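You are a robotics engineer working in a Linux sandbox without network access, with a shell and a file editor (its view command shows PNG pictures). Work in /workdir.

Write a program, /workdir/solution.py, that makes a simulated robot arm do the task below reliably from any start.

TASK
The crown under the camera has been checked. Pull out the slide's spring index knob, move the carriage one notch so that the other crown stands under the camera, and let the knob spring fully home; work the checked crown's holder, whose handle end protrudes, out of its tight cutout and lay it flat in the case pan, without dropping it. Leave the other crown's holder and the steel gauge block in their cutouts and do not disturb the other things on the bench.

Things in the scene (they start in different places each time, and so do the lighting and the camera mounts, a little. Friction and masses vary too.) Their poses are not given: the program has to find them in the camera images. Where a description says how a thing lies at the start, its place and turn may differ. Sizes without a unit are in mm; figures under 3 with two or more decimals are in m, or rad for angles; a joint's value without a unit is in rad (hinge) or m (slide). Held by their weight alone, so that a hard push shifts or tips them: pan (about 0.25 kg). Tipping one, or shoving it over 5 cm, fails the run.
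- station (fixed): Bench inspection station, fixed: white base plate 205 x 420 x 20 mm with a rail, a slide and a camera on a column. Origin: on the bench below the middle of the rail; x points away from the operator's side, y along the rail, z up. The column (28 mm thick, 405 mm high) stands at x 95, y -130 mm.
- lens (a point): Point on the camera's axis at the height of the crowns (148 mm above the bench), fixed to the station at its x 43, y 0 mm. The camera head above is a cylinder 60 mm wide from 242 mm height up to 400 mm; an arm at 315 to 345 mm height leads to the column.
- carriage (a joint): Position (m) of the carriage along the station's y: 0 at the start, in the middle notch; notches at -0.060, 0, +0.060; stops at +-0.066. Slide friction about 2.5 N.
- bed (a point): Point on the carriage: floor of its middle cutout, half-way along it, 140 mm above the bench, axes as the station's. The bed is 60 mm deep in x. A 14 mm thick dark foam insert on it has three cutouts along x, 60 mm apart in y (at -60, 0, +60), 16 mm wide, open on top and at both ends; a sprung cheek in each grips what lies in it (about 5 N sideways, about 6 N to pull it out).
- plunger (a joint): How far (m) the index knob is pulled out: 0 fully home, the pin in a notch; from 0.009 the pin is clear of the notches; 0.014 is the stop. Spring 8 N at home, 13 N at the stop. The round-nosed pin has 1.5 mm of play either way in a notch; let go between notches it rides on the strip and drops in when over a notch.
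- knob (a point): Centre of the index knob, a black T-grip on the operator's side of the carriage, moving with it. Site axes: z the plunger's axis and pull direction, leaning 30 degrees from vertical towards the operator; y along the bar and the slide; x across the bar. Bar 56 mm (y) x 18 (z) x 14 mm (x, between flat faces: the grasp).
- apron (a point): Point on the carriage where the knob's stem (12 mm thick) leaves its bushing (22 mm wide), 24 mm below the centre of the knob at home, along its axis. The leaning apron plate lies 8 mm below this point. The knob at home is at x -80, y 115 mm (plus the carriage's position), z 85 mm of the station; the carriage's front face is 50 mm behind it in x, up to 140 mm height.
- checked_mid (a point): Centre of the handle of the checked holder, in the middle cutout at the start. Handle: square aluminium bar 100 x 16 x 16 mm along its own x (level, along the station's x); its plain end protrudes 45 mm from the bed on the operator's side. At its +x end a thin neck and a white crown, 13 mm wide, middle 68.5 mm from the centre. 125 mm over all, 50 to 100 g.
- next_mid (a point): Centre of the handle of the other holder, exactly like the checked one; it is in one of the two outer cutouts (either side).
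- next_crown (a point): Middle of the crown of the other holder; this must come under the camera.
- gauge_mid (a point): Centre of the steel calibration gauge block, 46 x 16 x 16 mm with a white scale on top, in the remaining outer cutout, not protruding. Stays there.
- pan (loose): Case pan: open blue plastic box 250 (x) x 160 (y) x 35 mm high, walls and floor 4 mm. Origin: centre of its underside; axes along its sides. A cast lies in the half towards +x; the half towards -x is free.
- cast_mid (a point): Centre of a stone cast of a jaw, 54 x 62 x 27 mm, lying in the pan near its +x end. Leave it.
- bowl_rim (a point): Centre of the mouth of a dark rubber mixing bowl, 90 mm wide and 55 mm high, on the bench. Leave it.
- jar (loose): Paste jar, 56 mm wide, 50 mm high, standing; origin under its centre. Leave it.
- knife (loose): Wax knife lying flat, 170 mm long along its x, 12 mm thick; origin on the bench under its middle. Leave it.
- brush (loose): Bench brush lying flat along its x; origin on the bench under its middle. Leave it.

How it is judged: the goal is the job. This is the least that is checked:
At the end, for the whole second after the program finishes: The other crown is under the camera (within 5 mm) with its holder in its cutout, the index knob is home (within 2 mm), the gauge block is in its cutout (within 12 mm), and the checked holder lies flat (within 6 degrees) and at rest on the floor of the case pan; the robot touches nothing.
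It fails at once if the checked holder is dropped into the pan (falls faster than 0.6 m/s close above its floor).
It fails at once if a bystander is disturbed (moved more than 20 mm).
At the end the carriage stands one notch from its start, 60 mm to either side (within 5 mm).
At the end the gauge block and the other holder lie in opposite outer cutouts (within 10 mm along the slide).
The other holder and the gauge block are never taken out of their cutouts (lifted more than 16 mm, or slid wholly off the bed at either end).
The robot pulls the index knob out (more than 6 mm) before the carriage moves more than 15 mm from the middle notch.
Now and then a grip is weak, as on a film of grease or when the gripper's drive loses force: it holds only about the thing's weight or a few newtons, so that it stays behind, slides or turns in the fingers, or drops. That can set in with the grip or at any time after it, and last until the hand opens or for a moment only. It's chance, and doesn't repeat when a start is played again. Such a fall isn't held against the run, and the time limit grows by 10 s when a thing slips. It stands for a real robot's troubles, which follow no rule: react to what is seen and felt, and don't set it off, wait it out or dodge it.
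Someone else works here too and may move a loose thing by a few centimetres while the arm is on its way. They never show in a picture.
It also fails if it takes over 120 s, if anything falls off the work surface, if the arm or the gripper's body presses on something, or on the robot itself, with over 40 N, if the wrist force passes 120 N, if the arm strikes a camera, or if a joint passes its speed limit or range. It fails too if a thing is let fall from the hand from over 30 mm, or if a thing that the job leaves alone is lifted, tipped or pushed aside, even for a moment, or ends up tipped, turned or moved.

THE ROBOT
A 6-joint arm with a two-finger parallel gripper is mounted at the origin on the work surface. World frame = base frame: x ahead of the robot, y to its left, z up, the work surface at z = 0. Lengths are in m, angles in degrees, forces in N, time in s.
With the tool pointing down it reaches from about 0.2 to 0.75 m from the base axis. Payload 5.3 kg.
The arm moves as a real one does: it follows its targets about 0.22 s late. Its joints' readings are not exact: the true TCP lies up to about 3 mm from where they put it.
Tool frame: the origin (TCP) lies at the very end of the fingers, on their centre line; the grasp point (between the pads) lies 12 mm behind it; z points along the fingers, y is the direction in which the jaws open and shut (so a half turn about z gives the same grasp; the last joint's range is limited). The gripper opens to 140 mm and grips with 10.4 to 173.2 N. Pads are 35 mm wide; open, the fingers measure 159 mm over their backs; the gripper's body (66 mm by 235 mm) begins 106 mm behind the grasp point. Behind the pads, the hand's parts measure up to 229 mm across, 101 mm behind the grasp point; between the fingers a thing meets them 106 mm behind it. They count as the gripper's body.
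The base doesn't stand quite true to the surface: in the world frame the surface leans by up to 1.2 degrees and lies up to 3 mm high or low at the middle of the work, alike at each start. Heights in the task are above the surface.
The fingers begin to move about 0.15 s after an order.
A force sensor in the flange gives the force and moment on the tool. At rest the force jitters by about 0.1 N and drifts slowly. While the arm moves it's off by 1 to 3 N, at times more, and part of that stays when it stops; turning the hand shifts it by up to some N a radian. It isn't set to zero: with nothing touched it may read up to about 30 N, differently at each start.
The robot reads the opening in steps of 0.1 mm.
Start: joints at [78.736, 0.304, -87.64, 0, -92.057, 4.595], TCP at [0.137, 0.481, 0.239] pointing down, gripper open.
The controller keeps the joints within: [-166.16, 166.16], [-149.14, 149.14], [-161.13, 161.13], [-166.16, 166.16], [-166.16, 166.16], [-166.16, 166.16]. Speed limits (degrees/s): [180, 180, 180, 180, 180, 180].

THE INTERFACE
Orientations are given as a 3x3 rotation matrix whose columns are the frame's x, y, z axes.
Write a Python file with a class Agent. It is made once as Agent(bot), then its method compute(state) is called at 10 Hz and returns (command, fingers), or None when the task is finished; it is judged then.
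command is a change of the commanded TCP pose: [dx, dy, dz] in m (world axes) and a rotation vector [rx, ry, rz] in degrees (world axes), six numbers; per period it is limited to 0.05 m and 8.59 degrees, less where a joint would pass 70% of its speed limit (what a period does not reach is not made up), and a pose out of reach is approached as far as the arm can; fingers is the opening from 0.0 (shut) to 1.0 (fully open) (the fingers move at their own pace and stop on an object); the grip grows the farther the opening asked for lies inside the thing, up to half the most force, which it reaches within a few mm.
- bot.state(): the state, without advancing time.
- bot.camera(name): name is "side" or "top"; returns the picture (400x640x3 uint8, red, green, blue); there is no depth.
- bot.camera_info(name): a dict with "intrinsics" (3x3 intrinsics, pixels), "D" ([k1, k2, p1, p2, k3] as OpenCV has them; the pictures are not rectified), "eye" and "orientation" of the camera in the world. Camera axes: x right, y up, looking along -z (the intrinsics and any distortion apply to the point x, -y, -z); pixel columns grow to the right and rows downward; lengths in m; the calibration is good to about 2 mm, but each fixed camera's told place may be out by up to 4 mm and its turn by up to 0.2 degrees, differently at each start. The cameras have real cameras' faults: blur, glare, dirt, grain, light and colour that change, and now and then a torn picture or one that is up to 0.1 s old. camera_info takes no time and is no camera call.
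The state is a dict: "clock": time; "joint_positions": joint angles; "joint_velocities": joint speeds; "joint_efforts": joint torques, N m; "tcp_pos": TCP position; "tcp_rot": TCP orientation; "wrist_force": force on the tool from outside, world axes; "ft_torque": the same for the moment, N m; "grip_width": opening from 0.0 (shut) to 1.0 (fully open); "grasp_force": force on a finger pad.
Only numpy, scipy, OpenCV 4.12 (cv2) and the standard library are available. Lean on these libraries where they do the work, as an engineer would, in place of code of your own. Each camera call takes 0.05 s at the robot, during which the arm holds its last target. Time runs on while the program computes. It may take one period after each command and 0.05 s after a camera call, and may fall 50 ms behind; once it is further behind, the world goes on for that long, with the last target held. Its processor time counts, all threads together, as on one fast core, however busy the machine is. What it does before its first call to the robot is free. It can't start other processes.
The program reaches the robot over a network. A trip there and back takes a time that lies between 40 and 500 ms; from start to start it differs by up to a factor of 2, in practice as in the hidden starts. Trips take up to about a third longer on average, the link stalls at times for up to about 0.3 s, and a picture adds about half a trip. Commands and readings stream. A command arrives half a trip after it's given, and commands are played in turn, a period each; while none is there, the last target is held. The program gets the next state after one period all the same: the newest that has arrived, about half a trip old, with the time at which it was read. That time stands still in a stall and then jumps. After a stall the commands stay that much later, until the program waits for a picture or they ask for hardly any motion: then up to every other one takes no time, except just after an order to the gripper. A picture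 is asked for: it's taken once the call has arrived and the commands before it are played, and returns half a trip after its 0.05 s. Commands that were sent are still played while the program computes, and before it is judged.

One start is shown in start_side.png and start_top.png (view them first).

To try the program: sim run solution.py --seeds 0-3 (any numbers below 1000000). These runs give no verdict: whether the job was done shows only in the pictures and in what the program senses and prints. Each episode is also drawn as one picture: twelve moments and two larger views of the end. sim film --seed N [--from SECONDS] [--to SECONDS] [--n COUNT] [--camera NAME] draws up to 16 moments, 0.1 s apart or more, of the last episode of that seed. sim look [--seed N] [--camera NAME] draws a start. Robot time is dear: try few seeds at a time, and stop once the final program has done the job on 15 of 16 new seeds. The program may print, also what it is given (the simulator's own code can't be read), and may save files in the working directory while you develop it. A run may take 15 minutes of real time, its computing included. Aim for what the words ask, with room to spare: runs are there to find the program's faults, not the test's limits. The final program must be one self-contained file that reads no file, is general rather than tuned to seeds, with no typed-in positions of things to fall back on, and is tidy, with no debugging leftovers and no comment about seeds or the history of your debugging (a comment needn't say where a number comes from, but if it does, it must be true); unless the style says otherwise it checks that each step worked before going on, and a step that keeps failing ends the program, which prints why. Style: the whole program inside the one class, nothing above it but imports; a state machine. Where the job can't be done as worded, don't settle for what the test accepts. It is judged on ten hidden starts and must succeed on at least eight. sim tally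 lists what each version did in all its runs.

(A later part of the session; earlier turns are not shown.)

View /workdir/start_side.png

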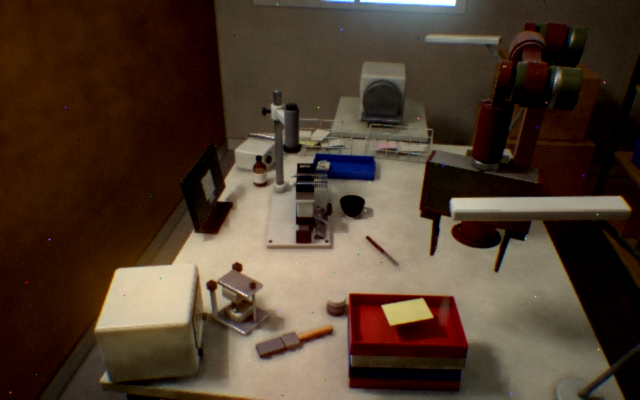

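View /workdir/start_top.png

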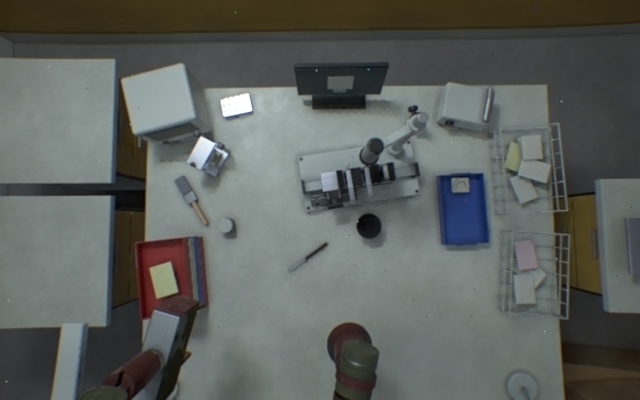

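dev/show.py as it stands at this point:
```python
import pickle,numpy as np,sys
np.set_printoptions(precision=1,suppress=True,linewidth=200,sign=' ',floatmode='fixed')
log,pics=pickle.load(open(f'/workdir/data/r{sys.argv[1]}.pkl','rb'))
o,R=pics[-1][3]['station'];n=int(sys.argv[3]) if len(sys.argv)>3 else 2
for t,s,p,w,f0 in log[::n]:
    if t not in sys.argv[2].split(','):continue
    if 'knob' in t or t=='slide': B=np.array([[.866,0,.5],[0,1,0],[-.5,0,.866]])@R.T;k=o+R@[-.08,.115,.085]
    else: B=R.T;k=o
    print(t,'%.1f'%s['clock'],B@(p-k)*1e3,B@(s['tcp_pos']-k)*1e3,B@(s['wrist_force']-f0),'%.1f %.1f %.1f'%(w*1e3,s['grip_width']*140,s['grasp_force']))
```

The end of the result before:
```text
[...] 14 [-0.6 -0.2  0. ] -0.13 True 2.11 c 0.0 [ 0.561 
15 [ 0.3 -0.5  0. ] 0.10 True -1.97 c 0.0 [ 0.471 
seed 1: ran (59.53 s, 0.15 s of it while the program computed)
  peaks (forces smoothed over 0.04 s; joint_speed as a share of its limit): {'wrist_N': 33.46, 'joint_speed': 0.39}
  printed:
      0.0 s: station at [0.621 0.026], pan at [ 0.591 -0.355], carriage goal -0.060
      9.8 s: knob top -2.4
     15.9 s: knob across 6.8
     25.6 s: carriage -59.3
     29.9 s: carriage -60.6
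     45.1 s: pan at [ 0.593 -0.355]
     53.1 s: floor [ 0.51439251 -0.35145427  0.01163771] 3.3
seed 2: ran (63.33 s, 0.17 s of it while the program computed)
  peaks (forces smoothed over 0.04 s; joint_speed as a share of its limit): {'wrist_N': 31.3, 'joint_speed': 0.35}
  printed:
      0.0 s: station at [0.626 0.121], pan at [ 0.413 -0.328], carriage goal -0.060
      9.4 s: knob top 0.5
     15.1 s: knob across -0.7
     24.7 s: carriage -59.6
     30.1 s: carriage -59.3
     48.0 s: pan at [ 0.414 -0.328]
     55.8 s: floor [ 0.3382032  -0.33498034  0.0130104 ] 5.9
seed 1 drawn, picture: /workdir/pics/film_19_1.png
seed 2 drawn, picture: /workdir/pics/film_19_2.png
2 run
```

```bash
cd /workdir; python3 dev/show.py 1 grip_knob,pull_knob,slide,seat_knob,release_knob,grip_holder,extract 2; python3 - <<'E'
import pickle,numpy as np,cv2
o=[]
for s in(1,2):
    log,pics=pickle.load(open(f'/workdir/data/r{s}.pkl','rb'))
    o.append(np.hstack([cv2.resize(p[2][110:300,360:530],None,fx=3,fy=3,interpolation=2) for p in pics[-3:]]))
cv2.imwrite('/tmp/a.png',np.vstack(o)[...,::-1])
E
```

View /tmp/a.png

View /workdir/pics/film_19_1.png

```text
grip_knob 9.8 [-6.8 -0.0 15.2] [-6.8  0.6  8.9] [-4.3  1.2 24.5] 42.0 0.5 12.3
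grip_knob 10.0 [-6.8 -0.0 15.2] [-6.8  0.6  8.8] [-6.1  1.8 32.7] 42.0 0.5 16.4
grip_knob 10.2 [-6.8 -0.0 14.5] [-6.0  0.6  9.9] [ 1.6 -0.1 -0.2] 42.0 0.5 0.0
grip_knob 10.4 [-6.8 -0.0  9.4] [-7.8  0.3 12.6] [-0.1  0.5 -0.6] 42.0 37.1 0.0
grip_knob 10.6 [-6.8 -0.0  1.6] [-7.8  0.2 14.1] [ 0.2  0.1 -0.7] 42.0 41.9 0.0
grip_knob 10.8 [-6.8 -0.0 -6.1] [-7.7  0.1 14.3] [ 0.2  0.1 -0.5] 42.0 42.1 0.0
grip_knob 11.0 [ -6.8   0.0 -11.2] [-7.1  0.4 11.6] [ 0.7  0.2  0.5] 42.0 42.1 0.0
grip_knob 11.2 [ -6.8   0.0 -12.0] [-5.6  0.2  2.0] [ 0.1  0.4  0.1] 42.0 42.1 0.0
grip_knob 11.4 [ -6.8   0.0 -12.0] [-5.2  0.3 -5.0] [-0.0  0.1 -0.5] 42.0 42.1 0.0
grip_knob 11.6 [ -6.8   0.0 -12.0] [-4.9  0.3 -9.7] [-0.8  0.5 -0.5] 42.0 42.1 0.0
grip_knob 11.8 [ -6.8   0.0 -12.0] [ -6.0   0.0 -11.3] [-0.6  0.3 -0.5] 42.0 42.1 0.0
grip_knob 12.0 [ -6.8   0.0 -12.0] [ -6.2   0.1 -11.5] [-0.1 -0.0 -0.2] 42.0 42.1 0.0
grip_knob 12.2 [ -6.8   0.0 -12.0] [ -6.3   0.1 -11.6] [ 0.0  0.0 -0.4] 42.0 42.1 0.0
grip_knob 12.4 [ -6.8   0.0 -12.0] [ -6.4   0.1 -11.6] [-0.1 -0.3 -0.1] 42.0 42.1 0.0
grip_knob 12.6 [ -6.8   0.0 -12.0] [ -6.4   0.0 -11.6] [ 0.2  0.0  0.1] 28.4 42.1 0.0
grip_knob 12.8 [ -6.8   0.0 -12.0] [ -6.4   0.0 -11.7] [ 0.1  0.1  0.0] 26.8 42.1 0.0
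grip_knob 13.0 [ -6.8   0.0 -12.0] [ -6.4   0.1 -11.7] [-0.0  0.0  0.0] 25.2 39.8 0.0
grip_knob 13.2 [ -6.8   0.0 -12.0] [ -6.4   0.1 -11.7] [-0.3  0.0  0.1] 23.6 28.3 0.0
grip_knob 13.4 [ -6.8   0.0 -12.0] [ -6.1   0.1 -11.6] [ 1.4 -0.6 -0.6] 22.0 26.2 0.8
grip_knob 13.6 [ -3.4   0.0 -12.0] [ -5.3   0.1 -11.6] [ 4.6 -2.2 -3.0] 27.4 24.6 2.4
grip_knob 13.8 [  0.0   0.0 -12.0] [ -4.6   0.2 -11.6] [ 8.0 -2.2 -6.1] 27.4 23.1 4.1
grip_knob 14.0 [  0.0   0.0 -12.0] [ -4.8   0.2 -12.0] [ 1.9  0.5  0.8] 27.4 26.0 0.0
grip_knob 14.2 [  0.0   0.0 -12.0] [ -6.1   0.0 -13.8] [-0.3  0.4 -0.3] 27.4 27.3 0.0
grip_knob 14.4 [  0.0   0.0 -12.0] [ -1.1  -0.3 -12.4] [-0.3  0.6 -0.2] 27.4 27.3 0.0
grip_knob 14.6 [  0.0   0.0 -12.0] [  0.2  -0.3 -11.8] [-0.4  0.6 -0.4] 27.4 27.3 0.0
grip_knob 14.8 [  0.0   0.0 -12.0] [  0.5  -0.3 -11.7] [-0.3  0.3 -0.6] 27.4 27.3 0.0
grip_knob 15.0 [  0.0   0.0 -12.0] [  0.4   0.1 -11.7] [-0.4  0.3 -0.2] 27.4 27.3 0.0
grip_knob 15.2 [  0.0   0.0 -12.0] [  0.4   0.2 -11.7] [-0.5  0.4 -0.1] 6.0 27.3 0.0
grip_knob 15.4 [  0.0   0.0 -12.0] [  0.4   0.2 -11.7] [-0.1  0.3 -0.2] 6.0 27.3 0.0
grip_knob 15.6 [  0.0   0.0 -12.0] [  0.4   0.1 -11.7] [-0.2  0.6 -0.3] 6.0 15.5 0.0
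grip_knob 15.8 [  0.0   0.0 -12.0] [  0.0   0.2 -11.7] [-0.1  0.2 -4.6] 6.0 13.7 86.6
pull_knob 16.0 [  0.0   0.0 -11.0] [  0.0   0.2 -11.7] [-0.4  0.3 -4.5] 6.0 13.7 86.6
pull_knob 16.2 [ 0.0  0.0 -8.4] [  0.0   0.2 -11.7] [-0.5  0.6 -4.3] 6.0 13.7 86.6
pull_knob 16.4 [ 0.0  0.0 -5.2] [  0.0   0.2 -11.7] [-0.2  0.5 -4.8] 6.0 13.7 86.6
pull_knob 16.6 [ 0.0  0.0 -2.2] [ -0.0   0.1 -11.6] [ 5.7  1.3 -8.9] 6.0 13.7 86.6
pull_knob 16.8 [ 0.0  0.0 -0.3] [ -0.1   0.1 -10.5] [ 7.6  3.0 -9.4] 6.0 13.7 86.6
pull_knob 17.0 [ 0.0  0.0 -0.0] [-0.0 -0.2 -7.2] [  8.3   2.8 -10.7] 6.0 13.7 86.6
pull_knob 17.2 [ 0.0  0.0 -0.0] [ 0.0 -0.4 -4.5] [  8.6   3.0 -11.6] 6.0 13.7 86.6
pull_knob 17.4 [ 0.0  0.0 -0.0] [ 0.1 -0.5 -2.9] [  8.7   3.0 -12.3] 6.0 13.7 86.6
pull_knob 17.6 [ 0.0  0.0 -0.0] [ 0.1 -0.5 -2.5] [  9.3   2.7 -12.5] 6.0 13.7 86.6
pull_knob 17.8 [ 0.0  0.2  0.7] [ 0.1 -0.5 -2.4] [  9.2   2.9 -12.2] 6.0 13.7 86.6
pull_knob 18.0 [ 0.0  0.7  2.7] [ 0.1 -0.5 -2.4] [  9.0   3.0 -12.6] 6.0 13.7 86.6
pull_knob 18.2 [ 0.0  0.7  2.7] [ 0.1 -0.5 -2.4] [  7.4   2.8 -12.3] 6.0 13.7 86.6
pull_knob 18.4 [ 0.0  0.7  2.7] [ 0.1 -0.6 -1.7] [  9.5   3.0 -12.7] 6.0 13.7 86.6
pull_knob 18.6 [ 0.0  0.7  2.7] [ 0.1 -0.7 -0.0] [  9.6   2.6 -13.3] 6.0 13.7 86.6
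pull_knob 18.8 [ 0.0  0.7  2.7] [ 0.1 -0.7  0.2] [  9.9   2.7 -13.4] 6.0 13.7 86.6
pull_knob 19.0 [ 0.0  1.5  2.8] [ 0.1 -0.7  0.3] [ 10.3   2.7 -13.6] 6.0 13.7 86.6
pull_knob 19.2 [ 0.0  1.5  2.8] [ 0.1 -0.7  0.3] [ 10.0   2.3 -13.5] 6.0 13.7 86.6
pull_knob 19.4 [ 0.0  1.5  2.8] [ 0.1 -0.7  0.3] [  9.2   2.5 -13.6] 6.0 13.7 86.6
pull_knob 19.6 [ 0.0  1.5  2.8] [ 0.2 -0.7  0.3] [  8.8  -1.9 -13.4] 6.0 13.7 86.6
slide 19.8 [ 0.0  1.3  2.8] [ 0.1 -0.6  0.3] [  8.8  -1.7 -13.3] 6.0 13.7 86.6
slide 20.0 [ 0.0 -0.1  2.8] [ 0.2 -0.7  0.3] [  8.9  -1.5 -13.5] 6.0 13.7 86.6
slide 20.2 [ 0.0 -2.9  2.8] [ 0.2 -0.7  0.3] [  9.1  -1.6 -13.2] 6.0 13.7 86.6
slide 20.4 [ 0.0 -6.6  2.8] [ 0.2 -0.7  0.3] [  9.1  -1.7 -13.5] 6.0 13.7 86.6
slide 20.6 [  0.0 -11.3   2.8] [ 0.1 -0.7  0.3] [  8.7   0.5 -13.2] 6.0 13.7 86.6
slide 20.8 [  0.0 -16.5   2.8] [ 0.1 -2.3  0.6] [  8.5   2.8 -13.3] 6.0 13.7 86.6
slide 21.0 [  0.0 -22.2   2.8] [ 0.1 -5.8  0.8] [  8.1   3.5 -13.4] 6.0 13.7 86.6
slide 21.2 [  0.0 -28.1   2.8] [  0.1 -10.8   1.2] [  6.3   3.1 -13.8] 6.0 13.7 86.6
slide 21.4 [  0.0 -34.0   2.8] [  0.1 -15.9   1.7] [  5.8   3.4 -13.3] 6.0 13.7 86.6
slide 21.6 [  0.0 -39.6   2.8] [  0.1 -21.0   2.3] [  3.5   3.0 -13.6] 6.0 13.7 86.6
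slide 21.8 [  0.0 -44.9   2.8] [  0.1 -26.8   2.4] [  4.9   3.5 -17.0] 6.0 13.7 86.6
slide 22.0 [  0.0 -49.5   2.8] [  0.1 -33.3   2.4] [  4.2   3.2 -16.3] 6.0 13.7 86.6
slide 22.2 [  0.0 -53.3   2.8] [  0.0 -37.3   2.4] [  4.5   3.4 -16.1] 6.0 13.7 86.6
slide 22.4 [  0.0 -56.0   2.8] [  0.0 -42.4   2.4] [  4.1   3.1 -15.4] 6.0 13.7 86.6
slide 22.6 [  0.0 -57.5   2.8] [ -0.0 -48.1   2.4] [  4.1   3.3 -15.0] 6.0 13.7 86.6
slide 22.8 [  0.0 -57.7   2.8] [ -0.1 -51.8   2.4] [  4.1   3.1 -14.9] 6.0 13.7 86.6
slide 23.0 [  0.0 -57.7   2.8] [ -0.1 -54.5   2.4] [  3.8   3.4 -14.7] 6.0 13.7 86.6
slide 23.2 [  0.0 -57.7   2.8] [ -0.1 -55.6   2.4] [  3.7   3.1 -14.7] 6.0 13.7 86.6
slide 23.4 [  0.0 -57.7   2.8] [ -0.1 -56.1   2.4] [  3.6   2.9 -14.5] 6.0 13.7 86.6
slide 23.6 [  0.0 -58.6   2.3] [ -0.1 -56.2   2.4] [  3.6   3.1 -14.8] 6.0 13.7 86.6
slide 23.8 [  0.0 -61.4   0.7] [ -0.1 -56.2   2.4] [  3.8   3.2 -14.5] 6.0 13.7 86.6
slide 24.0 [  0.0 -61.4   0.7] [ -0.1 -56.2   2.5] [  3.9   3.6 -14.8] 6.0 13.7 86.6
slide 24.2 [  0.0 -61.4   0.7] [ -0.1 -57.6   1.9] [  6.0   3.2 -13.1] 6.0 13.7 86.6
slide 24.4 [  0.0 -61.4   0.7] [ -0.2 -59.2   1.3] [  7.3   3.0 -13.7] 6.0 13.7 86.6
slide 24.6 [  0.0 -61.4   0.7] [ -0.2 -59.5   1.2] [  7.8   2.9 -13.2] 6.0 13.7 86.6
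slide 24.8 [  0.0 -61.7  -0.1] [ -0.2 -59.6   1.1] [  7.8   3.1 -13.4] 6.0 13.7 86.6
slide 25.0 [  0.0 -61.7  -0.1] [ -0.2 -59.6   1.1] [  7.5   3.0 -13.3] 6.0 13.7 86.6
slide 25.2 [  0.0 -61.7  -0.1] [ -0.2 -59.6   1.0] [  8.8   3.3 -13.3] 6.0 13.7 86.6
slide 25.4 [  0.0 -61.7  -0.1] [ -0.2 -59.7   0.7] [  9.4   3.2 -13.3] 6.0 13.7 86.6
seat_knob 25.6 [  0.0 -61.7  -0.7] [ -0.2 -59.8   0.7] [  9.6   3.4 -13.3] 6.0 13.7 86.6
seat_knob 27.0 [  0.0 -61.7  -3.6] [ -0.3 -59.8   0.7] [  9.7   3.2 -13.0] 6.0 13.7 86.6
seat_knob 27.2 [  0.0 -61.7  -5.5] [ -0.2 -59.8   0.7] [  9.8   3.2 -13.0] 6.0 13.7 86.6
seat_knob 27.4 [  0.0 -61.7  -5.5] [ -0.3 -60.0  -0.7] [ 10.0   3.3 -12.7] 6.0 13.7 86.6
seat_knob 27.6 [  0.0 -61.7  -5.5] [ -0.3 -60.2  -2.6] [  9.5   2.7 -12.1] 6.0 13.7 86.6
seat_knob 27.8 [  0.0 -61.7  -5.5] [ -0.3 -60.4  -4.1] [  9.1   2.9 -11.1] 6.0 13.7 86.6
seat_knob 28.0 [  0.0 -61.7  -5.5] [ -0.3 -60.5  -4.4] [  9.0   2.9 -10.9] 6.0 13.7 86.6
seat_knob 28.2 [  0.0 -61.5  -7.3] [ -0.3 -60.5  -4.4] [  9.2   2.6 -11.3] 6.0 13.7 86.6
seat_knob 28.4 [  0.0 -61.2 -10.2] [ -0.3 -60.5  -4.4] [  9.2   3.1 -11.2] 6.0 13.7 86.6
seat_knob 28.6 [  0.0 -61.1 -10.8] [ -0.3 -60.6  -4.9] [  8.7   2.9 -10.8] 6.0 13.7 86.6
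seat_knob 28.8 [  0.0 -61.1 -10.8] [ -0.3 -60.9  -7.0] [  7.7   2.9 -10.0] 6.0 13.7 86.6
seat_knob 29.0 [  0.0 -61.1 -10.8] [ -0.4 -61.1  -8.7] [  7.3   2.9 -10.0] 6.0 13.7 86.6
seat_knob 29.2 [  0.0 -61.1 -10.8] [ -0.4 -61.2  -9.3] [ 7.3  3.1 -9.7] 6.0 13.7 86.6
release_knob 29.4 [  0.0 -61.1 -10.8] [ -0.4 -61.2  -9.4] [ 7.1  3.0 -9.6] 42.0 13.7 86.6
release_knob 29.6 [  0.0 -61.1 -10.8] [ -0.4 -61.2  -9.4] [ 7.3  3.1 -9.4] 42.0 13.7 86.6
release_knob 29.8 [  0.0 -61.1 -10.8] [ -0.4 -61.2  -9.4] [ 7.2  3.1 -9.7] 42.0 13.7 86.6
release_knob 31.2 [  0.0 -61.1  -1.4] [  0.0 -60.6 -10.7] [ 0.1  0.3 -0.2] 42.0 42.1 0.0
release_knob 31.4 [  0.0 -61.1  19.2] [  0.5 -60.7 -10.7] [ 0.4  0.0 -0.1] 42.0 42.1 0.0
release_knob 31.6 [  0.0 -61.1  39.9] [  1.2 -60.7  -9.9] [ 1.8 -0.4 -1.1] 42.0 42.1 0.0
release_knob 31.8 [  0.0 -61.1  49.2] [ -1.1 -58.2   4.2] [ 0.4  0.2 -0.5] 42.0 42.1 0.0
grip_holder 32.0 [-104.7   51.0  129.3] [-94.8  56.4 103.6] [-0.3  0.5 -1.1] 44.0 42.1 0.0
grip_holder 32.2 [-105.1   43.0  133.9] [-101.3   54.9  120.3] [-0.2  0.3  0.3] 44.0 42.1 0.0
grip_holder 32.4 [-105.7   31.2  140.6] [-104.2   52.8  127.3] [ 0.4  0.7 -1.4] 44.0 43.8 0.0
grip_holder 32.6 [-106.4   16.7  148.9] [-104.5   46.3  134.0] [ 0.1  0.1 -0.5] 44.0 44.0 0.0
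grip_holder 32.8 [-107.1    0.7  158.0] [-105.1   37.9  139.5] [-0.5  0.7 -0.3] 44.0 44.0 0.0
grip_holder 33.0 [-107.9  -15.6  167.3] [-105.6   27.7  145.5] [-0.7  0.4 -0.5] 44.0 44.0 0.0
grip_holder 33.1 [-108.6  -30.9  176.1] [-106.0   15.2  153.4] [-1.7  0.2 -0.3] 44.0 44.0 0.0
grip_holder 33.4 [-109.2  -44.2  183.7] [-106.2   -1.2  164.2] [-2.3 -0.6 -1.6] 44.0 44.0 0.0
grip_holder 33.6 [-109.7  -54.3  189.4] [-107.3  -19.3  174.0] [-2.9  0.5 -0.9] 44.0 44.0 0.0
grip_holder 33.8 [-110.0  -59.9  192.6] [-108.4  -36.0  182.9] [-2.6 -0.7 -1.4] 44.0 44.0 0.0
grip_holder 34.0 [-107.3  -60.6  191.8] [-109.3  -48.7  190.0] [-3.1 -1.2 -1.6] 44.0 44.0 0.0
grip_holder 34.2 [-90.7 -60.6 184.3] [-109.9  -57.2  194.7] [-3.8 -0.8 -1.4] 44.0 44.0 0.0
grip_holder 34.4 [-70.7 -60.6 175.4] [-109.9  -61.4  196.4] [-4.3 -1.0 -1.0] 44.0 44.0 0.0
grip_holder 34.6 [-61.0 -60.6 171.0] [-104.6  -61.3  192.3] [-4.3 -0.2 -0.4] 44.0 44.0 0.0
grip_holder 34.7 [-60.6 -60.6 168.1] [-95.4 -62.3 185.9] [-4.3 -1.0 -1.4] 44.0 44.0 0.0
grip_holder 35.0 [-59.6 -60.6 161.1] [-71.7 -61.4 175.5] [-3.3 -0.7 -1.2] 44.0 44.0 0.0
grip_holder 35.2 [-58.4 -60.6 152.9] [-63.4 -60.6 171.7] [-3.7 -0.5 -0.9] 44.0 44.0 0.0
grip_holder 35.4 [-57.4 -60.6 145.9] [-59.4 -60.7 168.7] [-3.9 -0.2 -1.5] 44.0 44.0 0.0
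grip_holder 35.6 [-57.0 -60.6 143.0] [-56.7 -61.1 162.9] [-4.0 -0.5 -1.1] 44.0 44.0 0.0
grip_holder 35.8 [-57.0 -60.6 143.0] [-57.2 -60.7 153.5] [-3.8 -1.1 -0.7] 44.0 44.0 0.0
grip_holder 36.0 [-57.0 -60.6 143.0] [-57.0 -60.5 146.5] [-4.0 -0.7 -0.8] 44.0 44.0 0.0
grip_holder 36.2 [-57.0 -60.6 143.0] [-56.8 -60.5 144.1] [-3.9 -0.3 -0.7] 44.0 44.0 0.0
grip_holder 36.3 [-57.0 -60.6 143.0] [-56.8 -60.5 143.7] [-3.8 -0.3 -1.1] 44.0 44.0 0.0
grip_holder 36.6 [-57.0 -60.6 143.0] [-56.8 -60.5 143.6] [-3.7 -0.6 -1.2] 44.0 44.0 0.0
grip_holder 36.8 [-57.0 -60.6 143.0] [-56.8 -60.4 143.5] [ 0.4 -0.2  0.0] 31.2 44.0 0.0
grip_holder 37.0 [-57.0 -60.6 143.0] [-56.8 -60.5 143.5] [ 0.3  0.1  0.3] 29.6 44.0 0.0
grip_holder 37.2 [-57.0 -60.6 143.0] [-56.8 -60.4 143.5] [-0.3  0.1  0.4] 28.0 44.0 0.0
grip_holder 37.4 [-57.0 -61.8 143.0] [-56.8 -60.5 143.5] [-0.5 -2.8 -0.4] 32.9 30.9 1.1
grip_holder 37.6 [-57.0 -66.8 143.0] [-56.8 -60.5 143.5] [-0.4 -2.2 -0.2] 32.9 29.0 1.1
grip_holder 37.8 [-57.0 -68.0 143.0] [-56.9 -60.5 143.5] [-1.4 -3.8 -0.2] 32.9 27.3 1.8
grip_holder 38.0 [-57.0 -68.0 143.0] [-57.0 -60.0 142.2] [ 0.6  1.2 -0.3] 32.9 32.8 0.0
grip_holder 38.2 [-57.0 -68.0 143.0] [-58.4 -63.1 140.5] [-0.4  0.5 -0.8] 32.9 32.9 0.0
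grip_holder 38.4 [-57.0 -68.0 143.0] [-57.1 -66.4 142.2] [ 0.3 -0.5  0.1] 32.9 32.9 0.0
grip_holder 38.6 [-57.0 -68.0 143.0] [-56.5 -67.3 143.1] [-0.1  0.2 -0.7] 32.9 32.9 0.0
grip_holder 38.7 [-57.0 -68.0 143.0] [-56.4 -67.6 143.3] [ 0.1  0.4 -0.1] 32.9 32.9 0.0
grip_holder 38.9 [-57.0 -68.0 143.0] [-56.3 -67.6 143.4] [ 0.2  0.3 -0.3] 8.0 32.9 0.0
grip_holder 39.2 [-57.0 -68.0 143.0] [-56.2 -67.7 143.4] [ 0.4  0.3 -0.1] 8.0 32.9 0.0
grip_holder 39.4 [-57.0 -68.0 143.0] [-56.2 -67.6 143.4] [ 0.7  0.3 -0.5] 8.0 32.9 0.0
grip_holder 39.6 [-57.0 -68.0 143.0] [-56.3 -67.7 143.4] [ 1.2 -0.1 -1.0] 8.0 15.5 86.6
extract 39.8 [-57.4 -68.0 143.0] [-56.3 -67.7 143.4] [ 1.7 -0.1 -0.7] 8.0 15.5 86.6
extract 40.0 [-60.3 -68.0 143.1] [-56.3 -67.7 143.4] [ 1.2 -0.3 -0.4] 8.0 15.5 86.6
extract 40.2 [-65.6 -68.0 143.1] [-56.3 -67.8 143.4] [ 1.3 -0.5 -0.9] 8.0 15.5 86.6
extract 40.4 [-72.6 -68.0 143.3] [-56.3 -67.7 143.4] [ 1.3 -0.3 -0.3] 8.0 15.5 86.6
extract 40.6 [-80.6 -68.0 143.4] [-57.6 -67.8 143.4] [ 7.9  0.9  3.3] 8.0 15.5 86.6
extract 40.8 [-89.1 -68.0 143.5] [-62.9 -67.8 143.5] [ 7.4  0.1  4.1] 8.0 15.5 86.6
extract 41.0 [-97.5 -68.0 143.7] [-70.5 -67.7 143.7] [ 6.8 -1.5  4.3] 8.0 15.5 86.6
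extract 41.2 [-105.1  -68.0  143.8] [-79.9 -67.7 143.9] [ 5.0 -2.3  4.3] 8.0 15.5 86.6
extract 41.4 [-111.3  -68.0  143.9] [-88.3 -67.7 144.0] [ 5.6 -1.9  4.4] 8.0 15.5 86.6
extract 41.6 [-115.5  -68.0  144.0] [-96.6 -67.7 144.2] [ 5.4 -2.3  3.7] 8.0 15.5 86.6
extract 41.8 [-117.0  -68.0  144.0] [-104.3  -67.6  144.3] [ 4.8 -1.8  4.5] 8.0 15.5 86.6
extract 41.9 [-123.9  -68.0  149.7] [-109.2  -67.7  144.2] [ 4.8 -1.6  3.6] 8.0 15.5 86.6
extract 42.2 [-138.2  -68.0  161.6] [-116.2  -67.6  143.5] [ 1.6 -2.4 -0.9] 8.0 15.5 86.6
extract 42.4 [-150.1  -68.0  171.4] [-118.0  -67.8  144.8] [ 0.9 -1.2 -2.0] 8.0 15.5 86.6
```

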